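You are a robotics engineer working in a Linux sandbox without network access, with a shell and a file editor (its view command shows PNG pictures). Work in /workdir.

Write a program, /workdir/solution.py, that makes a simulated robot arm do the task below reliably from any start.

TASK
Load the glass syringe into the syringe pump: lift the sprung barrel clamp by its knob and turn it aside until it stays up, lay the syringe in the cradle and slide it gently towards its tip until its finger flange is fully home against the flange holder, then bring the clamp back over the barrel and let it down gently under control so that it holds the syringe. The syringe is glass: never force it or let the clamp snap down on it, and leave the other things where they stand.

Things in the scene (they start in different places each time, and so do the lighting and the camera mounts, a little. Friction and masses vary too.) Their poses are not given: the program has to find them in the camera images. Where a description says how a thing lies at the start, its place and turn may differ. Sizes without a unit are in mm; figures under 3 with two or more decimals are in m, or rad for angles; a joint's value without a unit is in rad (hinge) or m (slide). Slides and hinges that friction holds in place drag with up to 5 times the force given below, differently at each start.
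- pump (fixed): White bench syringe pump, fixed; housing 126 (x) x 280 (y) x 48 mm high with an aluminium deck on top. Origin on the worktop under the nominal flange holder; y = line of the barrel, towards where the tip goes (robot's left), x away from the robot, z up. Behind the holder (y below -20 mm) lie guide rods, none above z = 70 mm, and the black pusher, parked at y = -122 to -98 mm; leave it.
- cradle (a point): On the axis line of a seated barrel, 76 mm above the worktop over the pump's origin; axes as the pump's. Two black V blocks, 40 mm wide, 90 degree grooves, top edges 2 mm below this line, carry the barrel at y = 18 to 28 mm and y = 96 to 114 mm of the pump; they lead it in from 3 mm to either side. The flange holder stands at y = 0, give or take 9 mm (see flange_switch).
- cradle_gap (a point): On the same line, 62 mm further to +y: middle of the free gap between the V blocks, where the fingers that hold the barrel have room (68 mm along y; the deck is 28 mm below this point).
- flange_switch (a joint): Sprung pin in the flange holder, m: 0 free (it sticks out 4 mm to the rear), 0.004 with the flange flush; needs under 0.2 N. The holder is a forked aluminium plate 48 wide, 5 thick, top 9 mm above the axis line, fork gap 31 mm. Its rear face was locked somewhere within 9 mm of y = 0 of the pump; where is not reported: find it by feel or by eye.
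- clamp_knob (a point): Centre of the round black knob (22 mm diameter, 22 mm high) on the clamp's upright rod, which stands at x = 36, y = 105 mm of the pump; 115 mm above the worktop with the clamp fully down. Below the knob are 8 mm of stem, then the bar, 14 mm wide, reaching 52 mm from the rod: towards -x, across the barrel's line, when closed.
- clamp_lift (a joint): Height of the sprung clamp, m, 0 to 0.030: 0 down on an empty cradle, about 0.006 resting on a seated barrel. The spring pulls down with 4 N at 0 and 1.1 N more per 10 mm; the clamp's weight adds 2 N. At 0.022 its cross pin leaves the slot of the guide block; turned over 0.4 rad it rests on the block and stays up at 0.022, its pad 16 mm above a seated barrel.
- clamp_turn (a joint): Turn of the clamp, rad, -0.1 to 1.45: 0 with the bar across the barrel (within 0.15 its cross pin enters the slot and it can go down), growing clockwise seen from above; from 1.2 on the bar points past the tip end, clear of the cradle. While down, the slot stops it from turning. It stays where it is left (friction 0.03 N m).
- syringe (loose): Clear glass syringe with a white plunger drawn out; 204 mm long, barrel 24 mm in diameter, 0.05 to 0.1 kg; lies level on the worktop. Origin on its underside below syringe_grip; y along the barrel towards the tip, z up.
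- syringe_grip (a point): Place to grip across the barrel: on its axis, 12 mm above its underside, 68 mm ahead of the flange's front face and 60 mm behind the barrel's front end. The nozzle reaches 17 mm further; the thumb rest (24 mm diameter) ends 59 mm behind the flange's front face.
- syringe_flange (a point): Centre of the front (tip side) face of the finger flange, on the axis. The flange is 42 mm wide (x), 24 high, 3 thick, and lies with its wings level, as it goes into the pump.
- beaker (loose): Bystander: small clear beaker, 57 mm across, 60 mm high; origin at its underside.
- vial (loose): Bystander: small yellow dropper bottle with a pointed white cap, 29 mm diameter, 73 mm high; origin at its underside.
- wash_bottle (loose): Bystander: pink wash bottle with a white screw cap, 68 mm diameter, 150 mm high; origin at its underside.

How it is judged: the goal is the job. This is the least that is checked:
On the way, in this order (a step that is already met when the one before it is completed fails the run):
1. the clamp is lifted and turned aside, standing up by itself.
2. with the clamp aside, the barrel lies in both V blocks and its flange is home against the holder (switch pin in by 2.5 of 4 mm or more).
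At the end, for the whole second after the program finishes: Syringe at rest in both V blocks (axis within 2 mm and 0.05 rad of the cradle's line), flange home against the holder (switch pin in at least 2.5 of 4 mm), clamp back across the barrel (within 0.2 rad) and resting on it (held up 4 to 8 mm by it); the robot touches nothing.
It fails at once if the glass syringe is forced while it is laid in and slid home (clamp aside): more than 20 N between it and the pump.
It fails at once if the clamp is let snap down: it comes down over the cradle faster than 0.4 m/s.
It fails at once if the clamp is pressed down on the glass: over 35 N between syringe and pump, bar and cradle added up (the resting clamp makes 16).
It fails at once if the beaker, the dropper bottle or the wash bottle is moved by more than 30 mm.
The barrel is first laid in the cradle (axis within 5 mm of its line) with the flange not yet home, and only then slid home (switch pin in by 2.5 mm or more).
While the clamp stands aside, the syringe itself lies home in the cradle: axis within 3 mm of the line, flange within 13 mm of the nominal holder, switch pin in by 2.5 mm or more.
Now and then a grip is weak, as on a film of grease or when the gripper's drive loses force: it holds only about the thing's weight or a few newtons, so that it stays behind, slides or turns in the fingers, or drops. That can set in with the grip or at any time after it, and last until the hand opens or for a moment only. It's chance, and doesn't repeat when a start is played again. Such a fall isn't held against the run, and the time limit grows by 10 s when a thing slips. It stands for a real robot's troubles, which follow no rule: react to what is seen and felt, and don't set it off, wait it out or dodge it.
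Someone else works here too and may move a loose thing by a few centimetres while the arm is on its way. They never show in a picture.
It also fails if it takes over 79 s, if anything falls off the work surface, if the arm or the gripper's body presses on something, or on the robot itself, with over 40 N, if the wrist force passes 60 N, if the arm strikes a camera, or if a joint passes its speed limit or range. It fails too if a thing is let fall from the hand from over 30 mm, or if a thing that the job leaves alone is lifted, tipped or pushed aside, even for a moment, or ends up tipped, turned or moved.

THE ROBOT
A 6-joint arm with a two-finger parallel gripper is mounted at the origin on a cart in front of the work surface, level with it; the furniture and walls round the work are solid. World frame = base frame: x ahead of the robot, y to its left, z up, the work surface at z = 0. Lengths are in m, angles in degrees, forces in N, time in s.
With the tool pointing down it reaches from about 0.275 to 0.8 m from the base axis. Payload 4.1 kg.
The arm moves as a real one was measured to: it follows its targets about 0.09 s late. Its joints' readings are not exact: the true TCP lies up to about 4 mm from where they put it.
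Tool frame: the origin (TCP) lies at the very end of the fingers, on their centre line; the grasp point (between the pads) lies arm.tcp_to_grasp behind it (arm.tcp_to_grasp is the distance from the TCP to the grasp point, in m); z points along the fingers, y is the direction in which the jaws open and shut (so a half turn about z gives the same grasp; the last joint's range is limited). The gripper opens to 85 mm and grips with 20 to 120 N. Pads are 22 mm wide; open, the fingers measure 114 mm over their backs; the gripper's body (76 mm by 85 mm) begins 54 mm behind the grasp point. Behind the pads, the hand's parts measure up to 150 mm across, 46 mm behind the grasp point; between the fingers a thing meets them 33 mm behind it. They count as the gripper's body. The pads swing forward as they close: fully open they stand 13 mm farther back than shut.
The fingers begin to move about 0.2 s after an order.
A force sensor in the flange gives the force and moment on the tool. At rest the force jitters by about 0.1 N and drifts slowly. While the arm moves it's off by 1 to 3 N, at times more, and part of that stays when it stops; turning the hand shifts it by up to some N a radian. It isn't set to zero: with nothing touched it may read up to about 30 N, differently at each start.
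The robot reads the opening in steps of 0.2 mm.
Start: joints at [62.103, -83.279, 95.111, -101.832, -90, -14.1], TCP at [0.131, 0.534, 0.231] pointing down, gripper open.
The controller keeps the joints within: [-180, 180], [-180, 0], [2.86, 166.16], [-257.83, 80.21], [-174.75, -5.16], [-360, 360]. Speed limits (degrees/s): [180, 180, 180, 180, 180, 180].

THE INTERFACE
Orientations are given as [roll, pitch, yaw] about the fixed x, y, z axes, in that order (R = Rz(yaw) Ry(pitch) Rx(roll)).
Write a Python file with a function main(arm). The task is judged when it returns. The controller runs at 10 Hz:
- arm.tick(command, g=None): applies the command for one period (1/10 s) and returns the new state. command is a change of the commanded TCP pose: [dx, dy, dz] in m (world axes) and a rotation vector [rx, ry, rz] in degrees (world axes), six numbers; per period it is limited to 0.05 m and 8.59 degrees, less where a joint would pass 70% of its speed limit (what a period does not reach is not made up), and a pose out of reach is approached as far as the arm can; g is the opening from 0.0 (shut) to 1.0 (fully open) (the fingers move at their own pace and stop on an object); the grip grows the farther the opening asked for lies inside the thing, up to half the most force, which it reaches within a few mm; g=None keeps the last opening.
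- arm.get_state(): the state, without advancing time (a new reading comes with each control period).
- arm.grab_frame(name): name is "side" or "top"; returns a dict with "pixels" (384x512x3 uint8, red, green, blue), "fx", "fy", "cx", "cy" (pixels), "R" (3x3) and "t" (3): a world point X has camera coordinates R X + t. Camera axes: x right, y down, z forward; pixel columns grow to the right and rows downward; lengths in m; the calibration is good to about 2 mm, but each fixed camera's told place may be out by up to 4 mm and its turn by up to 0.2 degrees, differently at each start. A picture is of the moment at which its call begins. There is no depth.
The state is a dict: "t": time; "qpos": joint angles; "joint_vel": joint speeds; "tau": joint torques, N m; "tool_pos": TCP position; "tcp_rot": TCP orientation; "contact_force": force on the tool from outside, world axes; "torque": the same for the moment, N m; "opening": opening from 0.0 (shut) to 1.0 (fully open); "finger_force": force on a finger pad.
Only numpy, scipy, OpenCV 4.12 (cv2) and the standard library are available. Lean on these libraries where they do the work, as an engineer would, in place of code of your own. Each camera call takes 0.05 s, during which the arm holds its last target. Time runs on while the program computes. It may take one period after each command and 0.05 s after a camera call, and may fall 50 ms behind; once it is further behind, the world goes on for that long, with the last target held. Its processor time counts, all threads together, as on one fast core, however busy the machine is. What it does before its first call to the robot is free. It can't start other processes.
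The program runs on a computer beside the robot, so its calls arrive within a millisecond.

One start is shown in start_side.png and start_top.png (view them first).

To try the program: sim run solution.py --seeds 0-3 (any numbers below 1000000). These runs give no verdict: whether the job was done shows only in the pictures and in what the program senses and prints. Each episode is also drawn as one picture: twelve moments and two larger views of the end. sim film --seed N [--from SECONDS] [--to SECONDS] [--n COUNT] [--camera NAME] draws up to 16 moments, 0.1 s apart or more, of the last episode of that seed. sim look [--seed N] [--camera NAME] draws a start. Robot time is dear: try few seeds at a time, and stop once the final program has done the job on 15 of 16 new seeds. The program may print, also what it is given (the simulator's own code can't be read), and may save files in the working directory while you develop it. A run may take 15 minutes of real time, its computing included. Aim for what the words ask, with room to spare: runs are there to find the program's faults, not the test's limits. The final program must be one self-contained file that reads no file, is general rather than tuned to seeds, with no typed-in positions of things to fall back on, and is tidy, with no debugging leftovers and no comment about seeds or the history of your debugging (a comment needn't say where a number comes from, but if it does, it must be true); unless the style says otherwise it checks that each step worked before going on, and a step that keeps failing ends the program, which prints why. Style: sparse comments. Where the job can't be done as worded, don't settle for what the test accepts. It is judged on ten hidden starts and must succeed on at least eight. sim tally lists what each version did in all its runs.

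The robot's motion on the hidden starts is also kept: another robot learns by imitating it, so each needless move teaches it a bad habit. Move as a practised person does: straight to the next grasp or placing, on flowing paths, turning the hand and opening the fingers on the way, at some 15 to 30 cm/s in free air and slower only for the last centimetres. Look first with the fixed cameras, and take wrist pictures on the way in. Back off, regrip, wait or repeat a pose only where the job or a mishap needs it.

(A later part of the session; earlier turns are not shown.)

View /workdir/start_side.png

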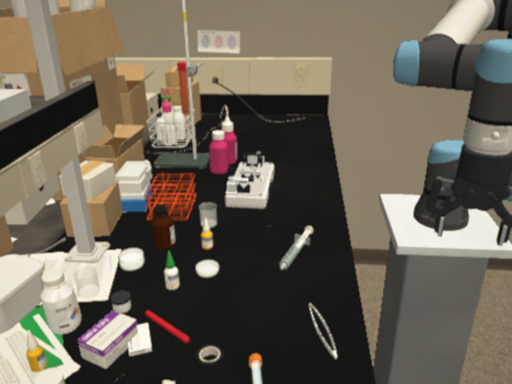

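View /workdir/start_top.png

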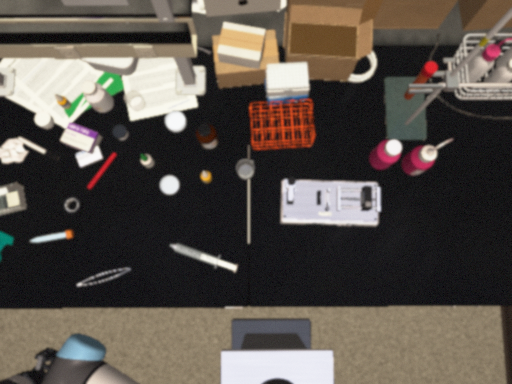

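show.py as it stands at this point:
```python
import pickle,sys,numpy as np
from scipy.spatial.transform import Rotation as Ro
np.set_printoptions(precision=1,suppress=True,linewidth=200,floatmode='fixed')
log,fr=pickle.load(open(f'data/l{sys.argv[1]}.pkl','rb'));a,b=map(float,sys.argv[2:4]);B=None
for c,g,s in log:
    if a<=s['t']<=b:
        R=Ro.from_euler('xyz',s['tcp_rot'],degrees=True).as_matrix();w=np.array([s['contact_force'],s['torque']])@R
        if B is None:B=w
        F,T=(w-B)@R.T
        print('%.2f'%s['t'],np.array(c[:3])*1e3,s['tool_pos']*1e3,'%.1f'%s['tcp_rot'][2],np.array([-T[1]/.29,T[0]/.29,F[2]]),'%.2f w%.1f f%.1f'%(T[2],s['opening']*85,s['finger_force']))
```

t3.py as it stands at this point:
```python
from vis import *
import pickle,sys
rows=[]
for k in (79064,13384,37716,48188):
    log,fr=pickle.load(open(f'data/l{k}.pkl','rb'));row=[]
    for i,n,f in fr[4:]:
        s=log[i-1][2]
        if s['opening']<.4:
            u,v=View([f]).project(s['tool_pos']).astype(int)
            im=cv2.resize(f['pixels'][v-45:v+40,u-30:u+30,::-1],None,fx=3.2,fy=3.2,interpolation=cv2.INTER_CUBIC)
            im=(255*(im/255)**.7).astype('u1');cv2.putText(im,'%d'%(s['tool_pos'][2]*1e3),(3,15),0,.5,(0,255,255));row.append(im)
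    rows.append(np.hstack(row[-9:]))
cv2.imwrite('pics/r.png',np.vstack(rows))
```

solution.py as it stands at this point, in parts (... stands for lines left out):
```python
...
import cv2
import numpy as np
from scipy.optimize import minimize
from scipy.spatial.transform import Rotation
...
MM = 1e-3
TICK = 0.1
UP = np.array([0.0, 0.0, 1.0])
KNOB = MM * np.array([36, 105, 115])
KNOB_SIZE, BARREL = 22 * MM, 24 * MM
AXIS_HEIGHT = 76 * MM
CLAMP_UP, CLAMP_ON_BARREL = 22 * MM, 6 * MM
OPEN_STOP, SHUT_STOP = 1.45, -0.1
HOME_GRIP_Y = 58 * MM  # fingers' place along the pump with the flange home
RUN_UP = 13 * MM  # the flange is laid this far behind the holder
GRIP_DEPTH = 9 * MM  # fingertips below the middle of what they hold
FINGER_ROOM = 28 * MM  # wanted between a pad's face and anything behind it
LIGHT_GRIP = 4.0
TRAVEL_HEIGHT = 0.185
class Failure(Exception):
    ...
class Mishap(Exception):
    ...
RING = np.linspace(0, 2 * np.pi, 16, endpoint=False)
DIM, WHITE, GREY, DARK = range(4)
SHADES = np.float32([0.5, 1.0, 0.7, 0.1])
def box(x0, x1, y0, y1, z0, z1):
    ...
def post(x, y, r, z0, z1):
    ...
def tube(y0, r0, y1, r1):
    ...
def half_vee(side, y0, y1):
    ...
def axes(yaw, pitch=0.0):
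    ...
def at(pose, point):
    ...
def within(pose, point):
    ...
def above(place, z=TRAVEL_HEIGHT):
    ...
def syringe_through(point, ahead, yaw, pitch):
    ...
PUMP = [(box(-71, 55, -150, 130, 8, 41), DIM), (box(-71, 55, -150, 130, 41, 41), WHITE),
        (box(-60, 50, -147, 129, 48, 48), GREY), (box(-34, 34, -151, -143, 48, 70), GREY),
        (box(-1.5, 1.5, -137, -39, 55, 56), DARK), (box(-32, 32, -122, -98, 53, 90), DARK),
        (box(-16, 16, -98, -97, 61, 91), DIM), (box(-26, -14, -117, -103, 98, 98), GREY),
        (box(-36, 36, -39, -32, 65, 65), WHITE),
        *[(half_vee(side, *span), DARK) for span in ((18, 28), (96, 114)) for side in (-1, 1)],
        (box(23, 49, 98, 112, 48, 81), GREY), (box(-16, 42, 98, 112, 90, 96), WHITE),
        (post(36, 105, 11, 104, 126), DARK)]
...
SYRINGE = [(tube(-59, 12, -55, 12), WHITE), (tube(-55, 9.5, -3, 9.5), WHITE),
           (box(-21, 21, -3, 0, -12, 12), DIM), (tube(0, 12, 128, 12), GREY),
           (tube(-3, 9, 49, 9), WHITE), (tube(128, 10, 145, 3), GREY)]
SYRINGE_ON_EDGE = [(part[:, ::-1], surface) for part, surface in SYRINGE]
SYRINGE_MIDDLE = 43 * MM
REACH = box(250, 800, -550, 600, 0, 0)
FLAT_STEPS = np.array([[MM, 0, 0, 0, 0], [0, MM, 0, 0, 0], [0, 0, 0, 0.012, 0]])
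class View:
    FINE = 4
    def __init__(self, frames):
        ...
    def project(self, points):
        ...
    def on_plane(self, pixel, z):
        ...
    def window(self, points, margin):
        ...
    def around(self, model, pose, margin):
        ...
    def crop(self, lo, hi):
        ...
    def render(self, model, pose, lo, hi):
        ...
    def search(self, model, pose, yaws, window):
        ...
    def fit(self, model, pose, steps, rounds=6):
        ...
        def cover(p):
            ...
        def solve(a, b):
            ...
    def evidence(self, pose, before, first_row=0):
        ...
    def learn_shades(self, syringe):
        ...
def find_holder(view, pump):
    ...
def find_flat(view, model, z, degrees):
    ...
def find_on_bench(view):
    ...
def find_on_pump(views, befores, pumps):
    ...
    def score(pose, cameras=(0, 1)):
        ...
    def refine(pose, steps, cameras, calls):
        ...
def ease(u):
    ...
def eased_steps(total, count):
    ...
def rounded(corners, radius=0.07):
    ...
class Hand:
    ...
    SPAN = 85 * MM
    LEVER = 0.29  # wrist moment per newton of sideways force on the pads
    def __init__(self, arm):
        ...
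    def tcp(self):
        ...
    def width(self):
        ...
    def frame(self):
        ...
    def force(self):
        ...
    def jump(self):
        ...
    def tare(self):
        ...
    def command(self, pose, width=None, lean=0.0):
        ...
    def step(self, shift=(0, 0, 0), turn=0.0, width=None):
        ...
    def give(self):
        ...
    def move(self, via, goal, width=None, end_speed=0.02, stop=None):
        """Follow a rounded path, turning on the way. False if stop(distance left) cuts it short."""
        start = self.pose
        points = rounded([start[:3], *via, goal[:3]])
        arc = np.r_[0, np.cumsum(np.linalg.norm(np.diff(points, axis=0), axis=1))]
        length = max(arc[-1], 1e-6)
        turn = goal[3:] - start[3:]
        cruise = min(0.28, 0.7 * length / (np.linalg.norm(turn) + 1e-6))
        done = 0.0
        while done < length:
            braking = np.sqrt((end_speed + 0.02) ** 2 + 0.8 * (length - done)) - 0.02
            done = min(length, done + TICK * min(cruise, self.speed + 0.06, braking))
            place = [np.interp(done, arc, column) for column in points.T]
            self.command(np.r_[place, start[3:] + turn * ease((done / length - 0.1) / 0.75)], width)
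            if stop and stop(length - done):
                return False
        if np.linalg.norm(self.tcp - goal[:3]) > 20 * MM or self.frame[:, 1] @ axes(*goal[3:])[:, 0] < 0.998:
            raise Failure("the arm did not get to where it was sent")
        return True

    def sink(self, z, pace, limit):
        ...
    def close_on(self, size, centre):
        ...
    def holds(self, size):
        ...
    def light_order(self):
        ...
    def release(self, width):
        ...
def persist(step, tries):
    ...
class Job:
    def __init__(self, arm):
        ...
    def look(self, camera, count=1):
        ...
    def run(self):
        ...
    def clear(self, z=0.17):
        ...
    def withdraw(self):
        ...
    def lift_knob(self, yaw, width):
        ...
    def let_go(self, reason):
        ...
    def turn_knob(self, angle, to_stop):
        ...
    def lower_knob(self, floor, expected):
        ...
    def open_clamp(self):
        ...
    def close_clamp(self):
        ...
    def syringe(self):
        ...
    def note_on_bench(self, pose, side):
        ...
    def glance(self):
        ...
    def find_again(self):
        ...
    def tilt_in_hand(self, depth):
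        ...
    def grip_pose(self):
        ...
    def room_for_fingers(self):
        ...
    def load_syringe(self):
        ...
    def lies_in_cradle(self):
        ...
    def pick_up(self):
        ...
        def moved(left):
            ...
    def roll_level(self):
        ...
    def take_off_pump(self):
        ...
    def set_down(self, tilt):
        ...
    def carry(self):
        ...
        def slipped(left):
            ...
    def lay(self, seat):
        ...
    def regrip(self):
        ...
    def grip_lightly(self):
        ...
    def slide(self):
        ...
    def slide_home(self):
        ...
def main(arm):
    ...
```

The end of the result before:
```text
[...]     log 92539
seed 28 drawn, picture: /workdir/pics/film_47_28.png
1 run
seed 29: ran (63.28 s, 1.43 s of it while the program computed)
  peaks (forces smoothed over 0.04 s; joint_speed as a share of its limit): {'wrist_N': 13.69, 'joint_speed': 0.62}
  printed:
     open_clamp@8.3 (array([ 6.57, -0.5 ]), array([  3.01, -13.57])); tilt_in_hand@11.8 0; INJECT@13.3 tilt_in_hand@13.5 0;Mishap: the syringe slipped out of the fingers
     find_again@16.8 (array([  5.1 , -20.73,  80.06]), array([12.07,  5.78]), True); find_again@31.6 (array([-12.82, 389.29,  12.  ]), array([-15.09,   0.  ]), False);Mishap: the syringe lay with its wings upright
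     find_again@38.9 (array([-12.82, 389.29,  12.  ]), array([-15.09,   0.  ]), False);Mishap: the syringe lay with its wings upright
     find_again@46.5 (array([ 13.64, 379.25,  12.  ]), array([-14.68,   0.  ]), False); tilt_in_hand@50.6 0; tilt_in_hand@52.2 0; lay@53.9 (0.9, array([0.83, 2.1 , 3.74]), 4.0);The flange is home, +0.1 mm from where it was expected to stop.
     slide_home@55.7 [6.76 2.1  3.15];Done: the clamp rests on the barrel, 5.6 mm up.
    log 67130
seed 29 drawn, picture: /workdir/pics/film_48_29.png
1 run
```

```bash
cd /workdir; sed -n '/^# ---- The job/,$p' solution.py; awk 'length>120' solution.py; md5sum solution.py; sim run solution.py --seeds 1000-1007 | grep -v -e printed:
```

```text
# ---- The job

def persist(step, tries):
    for _ in range(tries):
        try:
            return step()
        except Mishap as mishap:
            reason = str(mishap)
            print("Mishap:", reason)
    raise Failure(f"gave up after {tries} tries: {reason}")


class Job:
    def __init__(self, arm):
        self.arm, self.hand = arm, Hand(arm)
        self.lookout = self.hand.pose
        self.top, self.side = self.look("top", 2), self.look("side", 2)

        self.pump_top, score = find_flat(self.top, PUMP, 0, range(-48, 49, 8))
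        if score < 0.8:
            raise Failure("the pump is not to be seen")
        self.pump_side, _ = self.side.fit(PUMP, self.pump_top, FLAT_STEPS, 12)
        self.pump = self.pump_top + (self.pump_side - self.pump_top) * [0.5, 0.1, 0, 0.4, 0]
        self.holder = find_holder(self.top, self.pump_top)
        self.ahead = HOME_GRIP_Y - self.holder

        pose = find_on_bench(self.top)
        if pose is None:
            raise Failure("the syringe is not to be seen")
        self.note_on_bench(pose, self.side)
        self.top.learn_shades(self.syringe_top)
        self.side.learn_shades(self.syringe_side)
        self.finger_gap = 10 * MM
        self.may_have_rolled = False
        self.free_spot = self.syringe_top, self.syringe_side
        self.handled = self.on_edge = self.clamp_raised = self.clamp_at_stop = False

    def look(self, camera, count=1):
        return View([self.arm.grab_frame(camera) for _ in range(count)])

    def run(self):
        persist(self.open_clamp, 4)
        persist(self.load_syringe, 5)
        persist(self.close_clamp, 3)

    def clear(self, z=0.17):
        """Waypoints that take the fingers straight up to where they are above everything on the pump."""
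        return [above(self.hand.pose, z)] if self.hand.pose[2] < z - 5 * MM else []

    def withdraw(self):
        for place in self.clear():
            self.hand.move([], np.r_[place, self.hand.pose[3:]])

    # -- The clamp

    def lift_knob(self, yaw, width):
        """Lift the clamp clear of its guide block; returns the hand's height for a clamp that is fully down."""
        hand = self.hand
        lift = CLAMP_UP if self.clamp_raised else 0
        grip = at(self.pump, KNOB) + (lift - GRIP_DEPTH + MM) * UP
        hand.move(self.clear() + [above(grip, 0.175)], np.r_[grip, self.pump[3] + yaw, 0], width)
        if not hand.close_on(KNOB_SIZE, centre=True):
            # A knob caught by the pads' edges pushes the hand away from itself.
            edge = axes(hand.pose[3])[:, 1]
            self.pump[:3] -= edge * np.clip(10 * (hand.pose[:3] - grip) @ edge, -7 * MM, 7 * MM)
            self.clamp_raised = self.clamp_at_stop
            self.let_go("the fingers missed the knob")
        floor = hand.tcp[2] - lift
        for rise in eased_steps(CLAMP_UP + 4 * MM - lift, 3 if lift else 7):
            hand.step(hand.give() + rise * UP)
        if hand.force[2] > -3.5 or not hand.holds(KNOB_SIZE):
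            self.let_go("the knob stayed behind")
        return floor

    def let_go(self, reason):
        self.hand.release(38 * MM)
        raise Mishap(reason)

    def turn_knob(self, angle, to_stop):
        """Turn the raised clamp by the angle, or until its stop is felt at about that angle."""
        hand, way, turned = self.hand, np.sign(angle), 0.0
        limit, pace = abs(angle) + 0.3 * to_stop, 0.0
        while turned < limit - 1e-6:
            pace = min(pace + 0.04, np.clip(0.5 * (abs(angle) - turned), 0.025, 0.12), limit - turned)
            hand.step(hand.give(), way * pace)
            turned += pace
            if not hand.holds(KNOB_SIZE):
                self.let_go("the knob slipped while it was turned")
            self.clamp_raised = self.clamp_raised or turned > 0.2
            # Turning centres the hand on the rod, which places the pump better than the cameras can.
            self.pump[:2] += (hand.pose[:3] - at(self.pump, KNOB))[:2]
            if -way * hand.jump()[1] > 0.25:
                hand.step(hand.give(), -way * 0.04)
                return True
        return False

    def lower_knob(self, floor, expected):
        """Let the clamp down until something else takes its load; returns its lift there."""
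        hand = self.hand
        loads = []
        for _ in range(80):
            loads.append(hand.force[2])
            left = hand.pose[2] - floor - expected
            hand.step(hand.give() - np.clip(0.35 * left, 0.5 * MM, 2.5 * MM) * UP)
            if hand.force[2] > np.median(loads[-9:]) + 4:
                hand.step(hand.give() + min(hand.tcp[2] - hand.pose[2], 1 * MM) * UP)
                if hand.force[2] > np.median(loads[-9:]) + 3:
                    break
            if left < -4 * MM:
                break
        return hand.pose[2] - floor

    def open_clamp(self):
        floor = self.lift_knob(OPEN_STOP, 52 * MM)
        at_stop = self.turn_knob(-OPEN_STOP, to_stop=True)
        lift = self.lower_knob(floor, CLAMP_UP if self.clamp_raised else 0)
        if not at_stop or abs(lift - CLAMP_UP) > 2 * MM:
            self.let_go("the clamp is not standing aside")
        self.clamp_at_stop = True
        self.hand.release(44 * MM)

    def close_clamp(self):
        self.clamp_raised = True
        floor = self.lift_knob(0, 44 * MM)
        known, self.clamp_at_stop = self.clamp_at_stop, False
        if self.turn_knob(OPEN_STOP, to_stop=not known):
            self.turn_knob(SHUT_STOP, to_stop=False)
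        lift = self.lower_knob(floor, CLAMP_ON_BARREL)
        if lift > CLAMP_UP - 3 * MM:
            self.let_go("the clamp did not enter its slot")
        self.hand.release(44 * MM)
        if abs(lift - CLAMP_ON_BARREL) > 2 * MM:
            raise Failure(f"the clamp's load left the hand at {lift / MM:.1f} mm, not at a seated barrel's height")
        print(f"Done: the clamp rests on the barrel, {lift / MM:.1f} mm up.")

    # -- Keeping track of the syringe

    @property
    def syringe(self):
        return self.syringe_top + (self.pump - self.pump_top) * [1, 1, 0, 0, 0]

    def note_on_bench(self, pose, side):
        guess = pose + (self.pump_side - self.pump_top) * [1, 1, 0, 0, 0]
        self.syringe_top, self.syringe_side = pose, side.fit(SYRINGE, guess, FLAT_STEPS, 12)[0]

    def glance(self):
        """Follow the syringe on the bench with the side camera; returns how well it is seen."""
        view, last = self.look("side"), self.syringe_side
        pose, score = view.fit(SYRINGE, last, FLAT_STEPS, 3)
        if score < 0.88:
            yaws = last[3] + np.radians(range(-24, 25, 6))
            other, better = view.fit(SYRINGE, view.search(SYRINGE, last, yaws, view.around(SYRINGE, last, 35)),
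                                     FLAT_STEPS)
            if better > score:
                pose, score = other, better
        if score > 0.85 and np.any(np.abs(pose - last) > [2.5 * MM, 2.5 * MM, 1, 0.03, 1]):
            self.syringe_top, self.syringe_side = self.syringe_top + pose - last, pose
        if self.may_have_rolled:
            _, edge_score = view.fit(SYRINGE_ON_EDGE, pose - [0, 0, 0, 0, 0.07], FLAT_STEPS)
            if max(score, edge_score) > 0.85:
                self.on_edge = edge_score > score + 0.01
        return score

    def find_again(self):
        hand = self.hand
        self.may_have_rolled = True
        hand.step(width=36 * MM)
        if hand.pose[2] < 50 * MM:
            hand.move([], np.r_[above(hand.pose, 60 * MM), hand.pose[3:]])
        if self.syringe_side is not None and self.glance() > 0.9:
            return
        hand.move(self.clear(TRAVEL_HEIGHT), self.lookout, 44 * MM)
        views = self.look("top", 2), self.look("side", 2)
        pose = find_on_bench(views[0])
        if pose is not None:
            self.note_on_bench(pose, views[1])
            return
        self.syringe_top = find_on_pump(views, (self.top, self.side), (self.pump_top, self.pump_side))
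        if self.syringe_top is None:
            raise Failure("the syringe is nowhere to be seen")
        self.syringe_side = None

    def tilt_in_hand(self, depth):
        view = self.look("side")
        grip = self.hand.tcp + depth * UP + (self.pump_side - self.pump)[:3]
        below_palm = view.project(grip + 10 * MM * UP)[1]
        pitches = np.radians(range(-48, 49, 3))
        scores = np.array([view.evidence(syringe_through(grip, self.ahead, self.hand.pose[3], pitch),
                                         self.side, below_palm) for pitch in pitches])
        clear_cut = scores.max() - scores[np.abs(pitches) < 0.06].max() > 7 * self.side.white
        return pitches[scores.argmax()] if clear_cut else 0.0

    # -- Handling the syringe

    def grip_pose(self):
        return np.r_[at(self.syringe, [0, self.ahead, -GRIP_DEPTH]), self.syringe[3:]]

    def room_for_fingers(self):
        """Grip pose and opening that keep the fingers' backs off the syringe's neighbours."""
        x, y = MM * np.array(np.meshgrid(np.arange(20, 71), np.arange(-18, 19, 2), indexing="ij"))
        gaps = []
        for side in (-1, 1):
            grid = self.top.project(at(self.syringe_top, np.dstack([side * x, self.ahead + y, 0 * x])))
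            strip = cv2.remap(self.top.grey, np.float32(grid), None, cv2.INTER_LINEAR)
            free = x[strip > self.top.black + 45].min(initial=1)
            gaps.append(np.clip(free - BARREL / 2 - FINGER_ROOM, 3.5 * MM, self.finger_gap))
        pose = self.grip_pose()
        pose[:3] = at(pose, [(gaps[1] - gaps[0]) / 2, 0, 0])
        return pose, BARREL + sum(gaps)

    def load_syringe(self):
        if self.handled:
            self.find_again()
        self.handled = True
        if self.lies_in_cradle():
            grip = at(self.pump, [0, HOME_GRIP_Y - RUN_UP, AXIS_HEIGHT - GRIP_DEPTH])
            self.hand.move([above(grip)], np.r_[grip, self.pump[3:]], 36 * MM)
            self.grip_lightly()
        else:
            if self.syringe_side is None:
                self.take_off_pump()
            self.pick_up()
            self.lay(self.carry())
        self.slide_home()

    def lies_in_cradle(self):
        x, y, z = within(self.pump, self.syringe) - [0, self.holder, AXIS_HEIGHT]
        yaw, pitch = np.abs(self.syringe - self.pump)[3:]
        return np.hypot(x, z) < 5 * MM and yaw < 0.04 and pitch < 0.12 and -20 * MM < y < -2 * MM

    def pick_up(self):
        hand = self.hand
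        marks = []

        def moved(left):
            if hand.jump()[0] > 10:
                self.finger_gap = 5 * MM
                hand.step((hand.tcp[2] + 2 * MM - hand.pose[2]) * UP)
                raise Mishap("a finger met something beside the syringe")
            if not marks or left > marks[0]:
                return False
            marks[:] = [mark for mark in marks if mark < left]
            if self.glance() < 0.4:
                raise Mishap("the syringe is not where it was")
            return not np.array_equal(self.syringe, aim)

        self.glance()
        via = self.clear(0.175) if np.linalg.norm((hand.pose - self.grip_pose())[:2]) > 0.1 else []
        while True:
            aim, marks = self.syringe, [0.16, 0.1, 0.05]
            grip, width = self.room_for_fingers()
            if hand.move(via + [above(grip, np.clip(hand.pose[2], 0.06, 0.14))], grip, width, stop=moved):
                break
            via = []
        if not hand.close_on(BARREL, centre=False):
            self.let_go("the fingers missed the barrel")
        if self.on_edge:
            self.roll_level()
            self.on_edge = False
            raise Mishap("the syringe lay with its wings upright")

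    def roll_level(self):
        """Lean the hand until the flange is past its tipping point, and let it settle."""
        hand, start = self.hand, self.hand.pose
        outwards = np.sign(axes(start[3])[:, 0] @ start[:3])
        lean = 0.75 * (outwards if np.linalg.norm(start[:2]) < 0.52 else -outwards)
        shares = ease(np.linspace(0.1, 1, 16))
        for u in shares:
            hand.command(start + np.r_[24 * MM * np.sin(u * abs(lean)) * UP, 0, 0], lean=u * lean)
        low = hand.pose
        for _ in range(5):
            hand.command(low, 32 * MM, lean)
        for u in shares:
            hand.command(low + np.r_[60 * MM * u * -hand.frame[:, 2], 0, 0], lean=lean * (1 - u))

    def take_off_pump(self):
        hand, grip = self.hand, self.grip_pose()
        hand.move([above(grip, TRAVEL_HEIGHT + 0.03)], grip + np.r_[20 * MM * UP, 0, 0], 42 * MM)
        hand.sink(grip[2] - 4 * MM, 1.2 * MM, 5)
        if not hand.close_on(BARREL, centre=True):
            self.let_go("the fingers missed the fallen syringe")
        self.set_down(0.15)
        self.find_again()
        if self.syringe_side is None:
            raise Mishap("the syringe is still on the pump")

    def set_down(self, tilt):
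        """Put the syringe back where it was first found; the bench levels it."""
        hand = self.hand
        self.syringe_top, self.syringe_side = self.free_spot
        spot = self.grip_pose()
        hang = 10 * MM + 0.125 * abs(np.sin(tilt))
        far = np.linalg.norm((hand.pose - spot)[:2]) > 0.05
        via = self.clear(TRAVEL_HEIGHT + hang / 2) + [above(spot, TRAVEL_HEIGHT + hang / 2)] if far else []
        hand.step()
        hand.move(via, spot + np.r_[hang * UP, 0, 0])
        hand.order = hand.light_order()
        hand.sink(spot[2] + 1 * MM, 3 * MM, 15)
        hand.release(36 * MM)

    def carry(self):
        """Bring the syringe to just over the cradle; returns the hand's height for a seated barrel."""
        hand = self.hand
        depth = BARREL / 2 - hand.tcp[2]
        seat = at(self.pump, [0, HOME_GRIP_Y - RUN_UP, AXIS_HEIGHT - depth + 1.2 * MM])
        tilts = []

        def slipped(left):
            if not hand.holds(BARREL):
                raise Mishap("the syringe slipped out of the fingers")
            if hand.tcp[2] > 0.06 and not tilts or left < 0.11 and len(tilts) == 1:
                tilts.append(self.tilt_in_hand(depth))
                return abs(tilts[-1]) > 0.17
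            if left < 12 * MM:
                hand.order = hand.light_order()
            return False

        goal = np.r_[seat + 9 * MM * UP, self.pump[3:]]
        if not hand.move([above(hand.pose), above(seat)], goal, end_speed=0.01, stop=slipped):
            self.set_down(tilts[-1])
            raise Mishap("the syringe turned in the fingers")
        return seat[2]

    def lay(self, seat):
        hand = self.hand
        hand.step(-2 * MM * UP, width=hand.light_order())
        hand.tare()
        first_touch = None
        while hand.pose[2] > seat - 3 * MM:
            pace = np.clip(0.3 * (hand.pose[2] - seat), 0.3 * MM, 1.5 * MM)
            hand.step(hand.give() - pace * UP, width=hand.light_order())
            left = hand.tcp[2] - seat
            if hand.force[2] > 13:
                hand.step(2 * MM * UP)
                self.let_go("something is in the barrel's way")
            if hand.force[2] > 2:
                first_touch = left if first_touch is None else first_touch
                if left < (1.5 * MM if first_touch < 1.5 * MM else 0):
                    break
        hand.step((max(hand.tcp[2], seat - 1.5 * MM) + 0.2 * MM - hand.pose[2]) * UP)
        if first_touch is None or first_touch > 1.5 * MM:
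            print("The barrel shifted in the fingers; taking a new grip in the cradle.")
            self.regrip()

    def regrip(self):
        hand = self.hand
        hand.release(36 * MM)
        hand.move([], np.r_[at(self.pump, [0, HOME_GRIP_Y - RUN_UP, hand.pose[2]]), self.pump[3:]])
        self.grip_lightly()

    def grip_lightly(self):
        hand = self.hand
        for order in (31 * MM, 27 * MM, 25 * MM):
            hand.step(width=order)
        hand.tare()
        hand.step(width=BARREL - 0.35 * MM)
        for _ in range(4):
            hand.step(hand.give(), width=hand.light_order())
        if hand.state["finger_force"] < 1:
            self.let_go("the barrel is not in the cradle")

    def slide(self):
        """Slide towards the tip until stopped; returns how far short of the expected place, or None."""
        hand = self.hand
        across, along, _ = axes(self.pump[3]).T
        left = RUN_UP
        while left > -7 * MM:
            relief = 0.03 * MM * max(hand.force[2] - 1.5, 0) * UP
            hand.step(along * np.clip(0.2 * left, 0.6 * MM, 1.5 * MM) + across * (hand.give() @ across) + relief)
            left = HOME_GRIP_Y - within(self.pump, hand.pose)[1]
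            if hand.force @ along < -2.8 and hand.force[2] < 3:
                hand.step(along * ((hand.tcp - hand.pose[:3]) @ along))
                return left
        return None

    def slide_home(self):
        short = self.slide()
        if short is None or short > 5 * MM:
            for _ in range(2):
                print("The holder was not felt where it was seen; taking a new grip.")
                self.regrip()
                short = self.slide()
                if short is not None:
                    break
            else:
                self.let_go("the flange did not come home")
        self.hand.release(44 * MM)
        print(f"The flange is home, {-short / MM:+.1f} mm from where it was expected to stop.")


def main(arm):
    job = None
    try:
        job = Job(arm)
        job.run()
    except Failure as failure:
        print("Stopped:", failure)
    if job:
        job.withdraw()
54fba11eca95e77f5df59db58d0433b9  solution.py
seed 1000: ran (25.68 s, 0.28 s of it while the program computed)
  peaks (forces smoothed over 0.04 s; joint_speed as a share of its limit): {'wrist_N': 10.86, 'joint_speed': 0.52}; upsets: ['syringe was moved 30 mm at 1.4 s']
    The flange is home, +0.1 mm from where it was expected to stop.
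    Done: the clamp rests on the barrel, 5.8 mm up.
seed 1001: ran (25.62 s, 0.28 s of it while the program computed)
  peaks (forces smoothed over 0.04 s; joint_speed as a share of its limit): {'wrist_N': 12.95, 'joint_speed': 0.69}; upsets: ['syringe was moved 31 mm at 9.6 s']
    The flange is home, +1.9 mm from where it was expected to stop.
    Done: the clamp rests on the barrel, 5.6 mm up.
seed 1002: ran (25.37 s, 0.37 s of it while the program computed)
  peaks (forces smoothed over 0.04 s; joint_speed as a share of its limit): {'wrist_N': 8.93, 'joint_speed': 0.62}
    The flange is home, +1.3 mm from where it was expected to stop.
    Done: the clamp rests on the barrel, 5.6 mm up.
seed 1003: ran (24.28 s, 0.28 s of it while the program computed)
  peaks (forces smoothed over 0.04 s; joint_speed as a share of its limit): {'wrist_N': 10.63, 'joint_speed': 0.62}; upsets: ['syringe was moved 34 mm at 1.4 s']
    The flange is home, +1.3 mm from where it was expected to stop.
    Done: the clamp rests on the barrel, 5.5 mm up.
seed 1004: ran (24.37 s, 0.38 s of it while the program computed)
  peaks (forces smoothed over 0.04 s; joint_speed as a share of its limit): {'wrist_N': 13.63, 'joint_speed': 0.58}; upsets: ['syringe was moved 32 mm at 1.9 s']
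    The flange is home, -0.5 mm from where it was expected to stop.
    Done: the clamp rests on the barrel, 5.6 mm up.
seed 1005: ran (24.52 s, 0.33 s of it while the program computed)
  peaks (forces smoothed over 0.04 s; joint_speed as a share of its limit): {'wrist_N': 9.6, 'joint_speed': 0.66}
    The flange is home, +0.1 mm from where it was expected to stop.
    Done: the clamp rests on the barrel, 6.0 mm up.
seed 1006: ran (24.77 s, 0.32 s of it while the program computed)
  peaks (forces smoothed over 0.04 s; joint_speed as a share of its limit): {'wrist_N': 12.52, 'joint_speed': 0.63}; upsets: ['syringe was moved 27 mm at 9.1 s']
    The flange is home, +2.5 mm from where it was expected to stop.
    Done: the clamp rests on the barrel, 5.6 mm up.
seed 1007: ran (25.22 s, 0.38 s of it while the program computed)
  peaks (forces smoothed over 0.04 s; joint_speed as a share of its limit): {'wrist_N': 8.99, 'joint_speed': 0.58}; upsets: ['syringe was moved 19 mm at 2.1 s']
    The barrel shifted in the fingers; taking a new grip in the cradle.
    The flange is home, -1.1 mm from where it was expected to stop.
    Done: the clamp rests on the barrel, 5.6 mm up.
seed 1000 drawn, picture: /workdir/pics/film_56_1000.png
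seed 1001 drawn, picture: /workdir/pics/film_56_1001.png
seed 1002 drawn, picture: /workdir/pics/film_56_1002.png
seed 1003 drawn, picture: /workdir/pics/film_56_1003.png
seed 1004 drawn, picture: /workdir/pics/film_56_1004.png
seed 1005 drawn, picture: /workdir/pics/film_56_1005.png
seed 1006 drawn, picture: /workdir/pics/film_56_1006.png
seed 1007 drawn, picture: /workdir/pics/film_56_1007.png
8 run
```

```bash
cd /workdir; sed -i 's|0.7 \* length / (np|0.55 * length / (np|' solution.py; cat solution.py trc.py harness.py > dev.py; sim run dev.py --seeds 1001,1007 | tee o.txt; k=$(grep ' log ' o.txt | tail -1 | awk '{print $2}'); python3 show.py $k 14 18
```

```text
seed 1001: ran (26.25 s, 0.3 s of it while the program computed)
  peaks (forces smoothed over 0.04 s; joint_speed as a share of its limit): {'wrist_N': 13.06, 'joint_speed': 0.55}; upsets: ['syringe was moved 31 mm at 10.1 s']
  printed:
     open_clamp@9.0 (array([3.29, 2.94]), array([-2.64, -5.29])); tilt_in_hand@12.6 0; tilt_in_hand@14.3 0; lay@16.6 (-0.9, array([0.57, 3.05, 5.11]), 4.0);The flange is home, +1.9 mm from where it was expected to stop.
     slide_home@18.6 [4.93 2.37 2.94];Done: the clamp rests on the barrel, 5.6 mm up.
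    log 99543
seed 1007: ran (24.12 s, 0.27 s of it while the program computed)
  peaks (forces smoothed over 0.04 s; joint_speed as a share of its limit): {'wrist_N': 9.01, 'joint_speed': 0.55}; upsets: ['syringe was moved 19 mm at 2.0 s']
  printed:
     open_clamp@8.2 (array([ 4.8, -0. ]), array([-0.3 , 15.84])); tilt_in_hand@11.4 0; tilt_in_hand@12.8 0; lay@14.8 (-0.6, array([0.48, 3.42, 5.15]), 4.0);The flange is home, -0.5 mm from where it was expected to stop.
     slide_home@16.5 [4.86 2.44 3.07];Done: the clamp rests on the barrel, 5.6 mm up.
    log 12130
seed 1001 drawn, picture: /workdir/pics/film_58_1001.png
seed 1007 drawn, picture: /workdir/pics/film_58_1007.png
2 run
14.02 [ 0.0 -0.0 -0.6] [ 481.4 -102.3   70.3] 82.4 [-0.0  0.0  0.0] 0.00 w23.7 f3.8
14.12 [ 0.0 -0.0 -0.4] [ 481.4 -102.3   69.7] 82.4 [ 0.0 -0.0  0.2] 0.01 w23.7 f3.8
14.22 [ 0.0 -0.0 -0.3] [ 481.4 -102.3   69.3] 82.4 [-0.0 -0.0  0.1] 0.02 w23.7 f3.8
14.32 [-0.0 -0.0 -0.3] [ 481.4 -102.3   69.0] 82.4 [-0.1  0.0  0.4] 0.01 w23.7 f3.8
14.42 [-0.0  0.0 -0.3] [ 481.4 -102.3   68.7] 82.4 [-0.1  0.0  0.5] 0.00 w23.7 f3.8
14.52 [-0.0  0.0 -0.3] [ 481.4 -102.2   68.4] 82.4 [-0.0  0.0  0.4] -0.00 w23.7 f3.8
14.62 [-0.0  0.0 -0.3] [ 481.4 -102.3   68.1] 82.4 [-0.7  0.2  1.4] -0.03 w23.7 f3.9
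14.72 [-0.1  0.0 -0.3] [ 481.4 -102.3   67.9] 82.4 [-2.8  0.8  5.0] -0.01 w23.7 f4.1
14.82 [0.0 0.0 0.5] [ 481.3 -102.3   67.9] 82.4 [-1.9  0.4  2.9] -0.01 w23.7 f4.0
14.92 [0.0 1.5 0.0] [ 481.4 -101.8   68.0] 82.4 [-0.0 -0.1 -0.3] -0.02 w23.7 f3.8
15.02 [0.2 1.5 0.0] [ 481.4 -100.5   68.1] 82.4 [-0.0 -0.0 -0.0] 0.01 w23.7 f3.8
15.12 [0.2 1.5 0.0] [481.6 -99.0  68.1] 82.4 [-0.0 -0.0 -0.0] 0.00 w23.7 f3.8
15.22 [0.2 1.5 0.0] [481.8 -97.5  68.1] 82.4 [ 0.0 -0.1 -0.2] -0.02 w23.7 f3.8
15.32 [0.2 1.4 0.0] [482.0 -96.1  68.1] 82.4 [ 0.1 -0.1 -0.7] 0.01 w23.7 f3.8
15.42 [0.2 1.1 0.0] [482.2 -94.7  68.1] 82.4 [ 0.0 -0.0 -0.0] 0.02 w23.7 f3.8
15.52 [0.1 0.9 0.0] [482.3 -93.7  68.1] 82.4 [-0.0 -0.1 -0.2] 0.01 w23.7 f3.8
15.62 [0.1 0.7 0.0] [482.5 -92.8  68.1] 82.4 [-0.0 -0.1 -0.1] 0.01 w23.7 f3.8
15.72 [0.1 0.6 0.0] [482.5 -92.1  68.1] 82.4 [ 0.1 -0.2 -0.4] 0.03 w23.7 f3.8
15.82 [0.1 0.6 0.0] [482.6 -91.5  68.1] 82.4 [ 0.1 -0.2 -0.1] 0.01 w23.7 f3.8
15.92 [0.1 0.6 0.0] [482.7 -90.9  68.1] 82.4 [ 0.1 -0.2 -0.2] 0.00 w23.7 f3.8
16.02 [0.1 0.6 0.0] [482.8 -90.6  68.1] 82.4 [-0.4 -3.8 -1.0] 0.00 w23.7 f3.7
16.12 [-0.1 -0.7  0.0] [482.8 -90.7  68.2] 82.4 [-0.4 -3.9 -1.0] 0.02 w23.7 f3.7
16.22 [0.0 0.0 0.0] [482.8 -90.7  68.1] 82.4 [-0.1 -1.7 -0.9] -0.01 w23.7 f3.8
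16.32 [0.0 0.0 0.0] [482.8 -90.7  68.1] 82.4 [-0.1 -1.6 -0.8] -0.01 w23.7 f3.8
16.42 [0.0 0.0 0.0] [482.8 -90.6  68.1] 82.4 [ 0.0 -0.1  0.2] -0.00 w25.8 f0.0
16.52 [0.0 0.0 0.0] [482.8 -90.6  68.2] 82.4 [ 0.1 -0.1  0.1] 0.01 w29.6 f0.0
16.62 [0.0 0.0 6.0] [482.7 -90.5  69.7] 82.4 [ 0.1 -0.1 -0.8] -0.01 w42.6 f0.0
16.72 [ 0.0  0.0 12.0] [482.6 -90.5  76.6] 82.4 [ 0.1 -0.1 -0.9] -0.03 w44.0 f0.0
16.82 [ 0.0  0.0 18.0] [482.7 -90.5  89.5] 82.4 [ 0.1 -0.2 -0.7] -0.03 w44.0 f0.0
16.92 [ 1.1  1.1 23.9] [483.1 -90.3 108.4] 82.4 [ 0.1 -0.2 -0.6] 0.00 w44.0 f0.0
17.02 [ 4.8  4.9 27.0] [485.4 -88.4 132.5] 82.4 [ 0.0 -0.3 -0.0] -0.01 w44.0 f0.0
17.12 [12.6 12.9 16.8] [492.2 -81.9 156.7] 82.4 [-0.2 -0.5  2.0] 0.01 w44.0 f0.0
17.22 [14.8 15.0 -1.9] [504.7 -69.5 169.9] 82.4 [-0.0 -0.2  2.9] -0.01 w44.0 f0.0
17.32 [  7.6   7.7 -13.1] [517.0 -56.6 167.0] 82.4 [0.3 0.2 1.8] 0.02 w44.0 f0.0
17.42 [  1.4   1.4 -13.3] [523.3 -49.6 154.7] 82.4 [0.3 0.2 0.9] 0.01 w44.0 f0.0
17.52 [ 0.0  0.0 -9.5] [524.8 -47.7 142.4] 82.4 [0.1 0.1 0.0] 0.01 w44.0 f0.0
17.62 [ 0.0  0.0 -5.1] [524.9 -47.5 133.7] 82.4 [ 0.0 -0.0  0.3] -0.02 w44.0 f0.0
17.72 [0.0 0.0 0.0] [524.9 -47.5 129.5] 82.4 [ 0.0 -0.1 -0.1] -0.00 w44.0 f0.0
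17.82 [ 0.0 -0.0  0.0] [525.0 -47.5 128.9] 82.4 [ 0.0 -0.1  0.6] -0.01 w44.0 f0.0
17.92 [ 0.0 -0.0  0.0] [525.1 -47.6 129.0] 82.4 [ 0.0 -0.0  0.6] -0.01 w39.9 f0.0
```

```bash
cd /workdir; sim run solution.py --seeds 2000-2015 | grep -v -e printed: -e drawn; python3 - <<'E'
import cv2,glob,numpy as np
ims=[]
for s in range(2000,2016):
    im=cv2.imread(glob.glob(f'pics/film_*_{s}.png')[0])[830:1010,800:1040]
    im=cv2.resize(im,None,fx=2,fy=2,interpolation=cv2.INTER_CUBIC);cv2.putText(im,str(s),(400,350),0,.7,(0,255,255));ims.append(im)
cv2.imwrite('pics/r.png',np.vstack([np.hstack(ims[i:i+4]) for i in range(0,16,4)]))
E
sim tally | tail -40
```

View /workdir/pics/r.png

```text
seed 2000: ran (24.85 s, 0.3 s of it while the program computed)
  peaks (forces smoothed over 0.04 s; joint_speed as a share of its limit): {'wrist_N': 14.31, 'joint_speed': 0.5}; upsets: ['syringe was moved 18 mm at 1.7 s']
    The flange is home, +0.7 mm from where it was expected to stop.
    Done: the clamp rests on the barrel, 5.6 mm up.
seed 2001: ran (25.77 s, 0.27 s of it while the program computed)
  peaks (forces smoothed over 0.04 s; joint_speed as a share of its limit): {'wrist_N': 9.45, 'joint_speed': 0.56}
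    The flange is home, +0.1 mm from where it was expected to stop.
    Done: the clamp rests on the barrel, 5.6 mm up.
seed 2002: ran (24.19 s, 0.29 s of it while the program computed)
  peaks (forces smoothed over 0.04 s; joint_speed as a share of its limit): {'wrist_N': 12.41, 'joint_speed': 0.5}
    The flange is home, +1.3 mm from where it was expected to stop.
    Done: the clamp rests on the barrel, 5.8 mm up.
seed 2003: ran (24.62 s, 0.32 s of it while the program computed)
  peaks (forces smoothed over 0.04 s; joint_speed as a share of its limit): {'wrist_N': 10.83, 'joint_speed': 0.47}
    The flange is home, +0.7 mm from where it was expected to stop.
    Done: the clamp rests on the barrel, 5.6 mm up.
seed 2004: ran (26.57 s, 0.32 s of it while the program computed)
  peaks (forces smoothed over 0.04 s; joint_speed as a share of its limit): {'wrist_N': 12.72, 'joint_speed': 0.55}; upsets: ['syringe was moved 35 mm at 10.2 s']
    The flange is home, +1.3 mm from where it was expected to stop.
    Done: the clamp rests on the barrel, 5.8 mm up.
seed 2005: ran (25.16 s, 0.31 s of it while the program computed)
  peaks (forces smoothed over 0.04 s; joint_speed as a share of its limit): {'wrist_N': 14.02, 'joint_speed': 0.47}; upsets: ['syringe was moved 27 mm at 9.8 s']
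    The flange is home, +1.9 mm from where it was expected to stop.
    Done: the clamp rests on the barrel, 5.8 mm up.
seed 2006: ran (24.82 s, 0.32 s of it while the program computed)
  peaks (forces smoothed over 0.04 s; joint_speed as a share of its limit): {'wrist_N': 9.33, 'joint_speed': 0.5}; upsets: ['syringe was moved 24 mm at 1.8 s']
    The flange is home, +1.9 mm from where it was expected to stop.
    Done: the clamp rests on the barrel, 5.8 mm up.
seed 2007: ran (24.23 s, 0.33 s of it while the program computed)
  peaks (forces smoothed over 0.04 s; joint_speed as a share of its limit): {'wrist_N': 9.91, 'joint_speed': 0.54}; upsets: ['syringe was moved 34 mm at 2.3 s']
    The flange is home, +0.1 mm from where it was expected to stop.
    Done: the clamp rests on the barrel, 5.5 mm up.
seed 2008: ran (24.8 s, 0.3 s of it while the program computed)
  peaks (forces smoothed over 0.04 s; joint_speed as a share of its limit): {'wrist_N': 9.09, 'joint_speed': 0.48}
    The flange is home, +0.1 mm from where it was expected to stop.
    Done: the clamp rests on the barrel, 5.8 mm up.
seed 2009: ran (26.42 s, 0.28 s of it while the program computed)
  peaks (forces smoothed over 0.04 s; joint_speed as a share of its limit): {'wrist_N': 12.01, 'joint_speed': 0.57}; upsets: ['syringe was moved 31 mm at 10.1 s']
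    The flange is home, +1.3 mm from where it was expected to stop.
    Done: the clamp rests on the barrel, 5.6 mm up.
seed 2010: ran (26.13 s, 0.33 s of it while the program computed)
  peaks (forces smoothed over 0.04 s; joint_speed as a share of its limit): {'wrist_N': 12.71, 'joint_speed': 0.56}
    The flange is home, +1.9 mm from where it was expected to stop.
    Done: the clamp rests on the barrel, 5.6 mm up.
seed 2011: ran (24.67 s, 0.23 s of it while the program computed)
  peaks (forces smoothed over 0.04 s; joint_speed as a share of its limit): {'wrist_N': 9.06, 'joint_speed': 0.51}; upsets: ['syringe was moved 30 mm at 9.7 s']
    The flange is home, -1.1 mm from where it was expected to stop.
    Done: the clamp rests on the barrel, 5.9 mm up.
seed 2012: ran (25.46 s, 0.36 s of it while the program computed)
  peaks (forces smoothed over 0.04 s; joint_speed as a share of its limit): {'wrist_N': 10.19, 'joint_speed': 0.62}
    The flange is home, +1.3 mm from where it was expected to stop.
    Done: the clamp rests on the barrel, 5.6 mm up.
seed 2013: ran (25.79 s, 0.34 s of it while the program computed)
  peaks (forces smoothed over 0.04 s; joint_speed as a share of its limit): {'wrist_N': 8.93, 'joint_speed': 0.52}; upsets: ['syringe was moved 24 mm at 10.0 s']
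    The flange is home, -0.5 mm from where it was expected to stop.
    Done: the clamp rests on the barrel, 5.8 mm up.
seed 2014: ran (24.69 s, 0.29 s of it while the program computed)
  peaks (forces smoothed over 0.04 s; joint_speed as a share of its limit): {'wrist_N': 8.91, 'joint_speed': 0.5}; upsets: ['syringe was moved 28 mm at 1.9 s']
    The flange is home, +1.3 mm from where it was expected to stop.
    Done: the clamp rests on the barrel, 5.8 mm up.
seed 2015: ran (25.09 s, 0.29 s of it while the program computed)
  peaks (forces smoothed over 0.04 s; joint_speed as a share of its limit): {'wrist_N': 9.84, 'joint_speed': 0.48}; upsets: ['syringe was moved 31 mm at 2.4 s']
    The flange is home, +0.7 mm from where it was expected to stop.
    Done: the clamp rests on the barrel, 5.8 mm up.
16 run
versions 1-12: 39 runs
version 13, dev23.py: 1 runs, on seeds 23; peak wrist force 9 N, highest fall 136 mm, largest shift of a thing to be left alone 0 mm
version 14, dev24.py: 1 runs, on seeds 24; peak wrist force 35 N, highest fall 15 mm, largest shift of a thing to be left alone 0 mm
version 15, dev25.py: 1 runs, on seeds 25; peak wrist force 15 N, highest fall 51 mm, largest shift of a thing to be left alone 0 mm
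version 16, dev23.py: 1 runs, on seeds 23; peak wrist force 9 N, highest fall 123 mm, largest shift of a thing to be left alone 0 mm
version 17, dev24.py: 1 runs, on seeds 24; peak wrist force 12 N, highest fall 10 mm, largest shift of a thing to be left alone 0 mm
version 18, dev.py: 1 runs, on seeds 26; peak wrist force 13 N, highest fall 0 mm, largest shift of a thing to be left alone 0 mm
version 19, dev.py: 1 runs, on seeds 27; peak wrist force 10 N, highest fall 0 mm, largest shift of a thing to be left alone 0 mm
version 20, dev.py: 1 runs, on seeds 28; peak wrist force 14 N, highest fall 0 mm, largest shift of a thing to be left alone 0 mm
version 21, dev29.py: 1 runs, on seeds 29; peak wrist force 14 N, highest fall 74 mm, largest shift of a thing to be left alone 0 mm
version 22, solution.py: 8 runs, on seeds 1000-1007; peak wrist force 14 N, highest fall 2 mm, largest shift of a thing to be left alone 0 mm
version 23, dev.py: 2 runs, on seeds 1001,1007; peak wrist force 13 N, highest fall 0 mm, largest shift of a thing to be left alone 0 mm
version 24, solution.py as it stands: 16 runs, on seeds 2000-2015; peak wrist force 14 N, highest fall 0 mm, largest shift of a thing to be left alone 0 mm
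```

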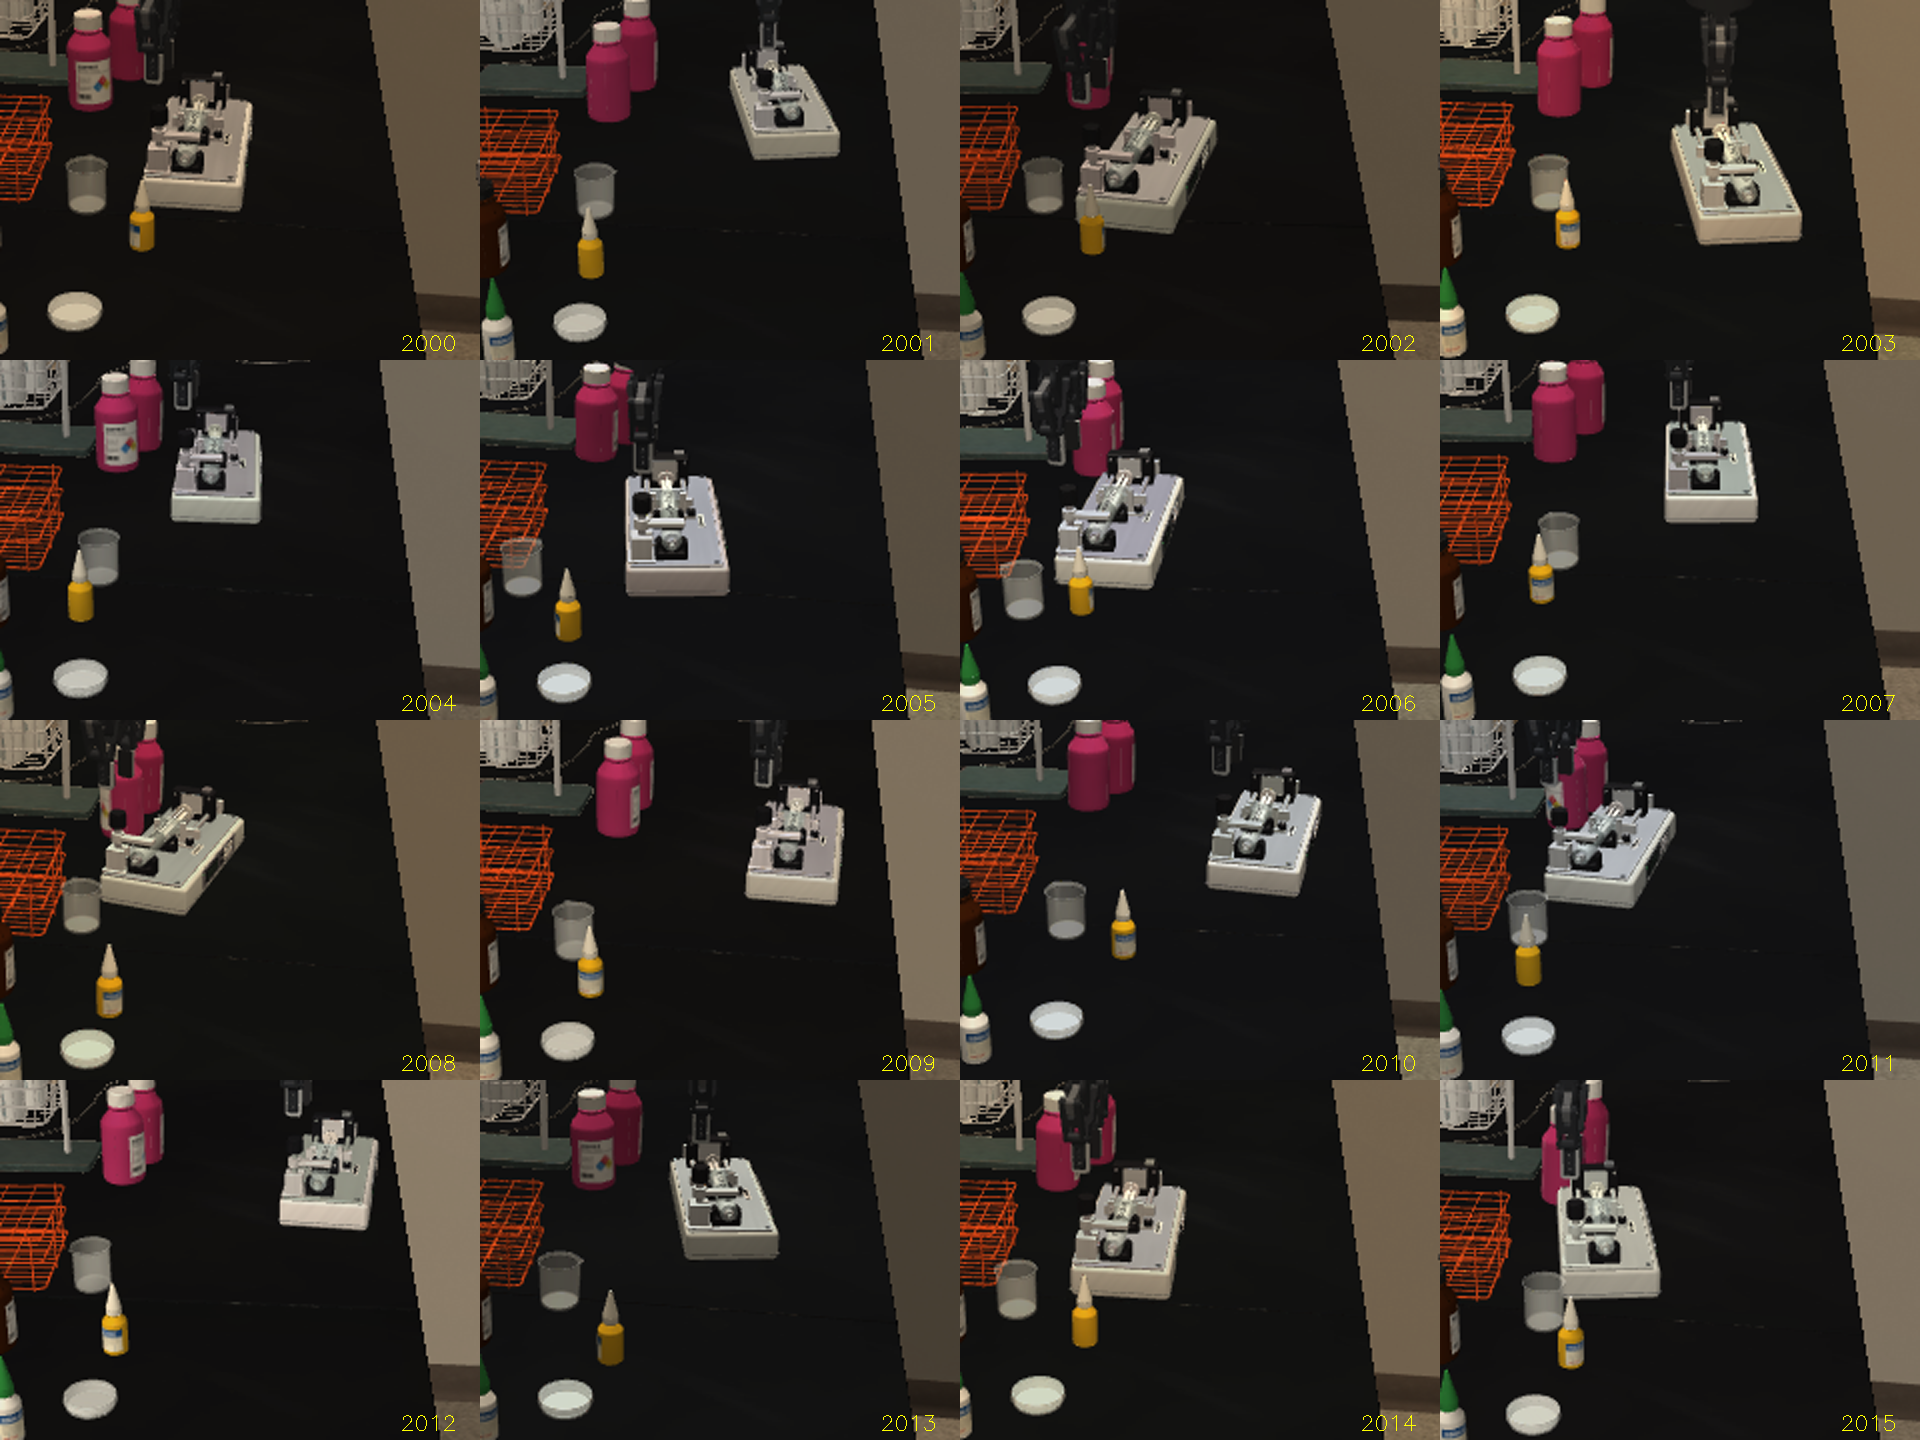

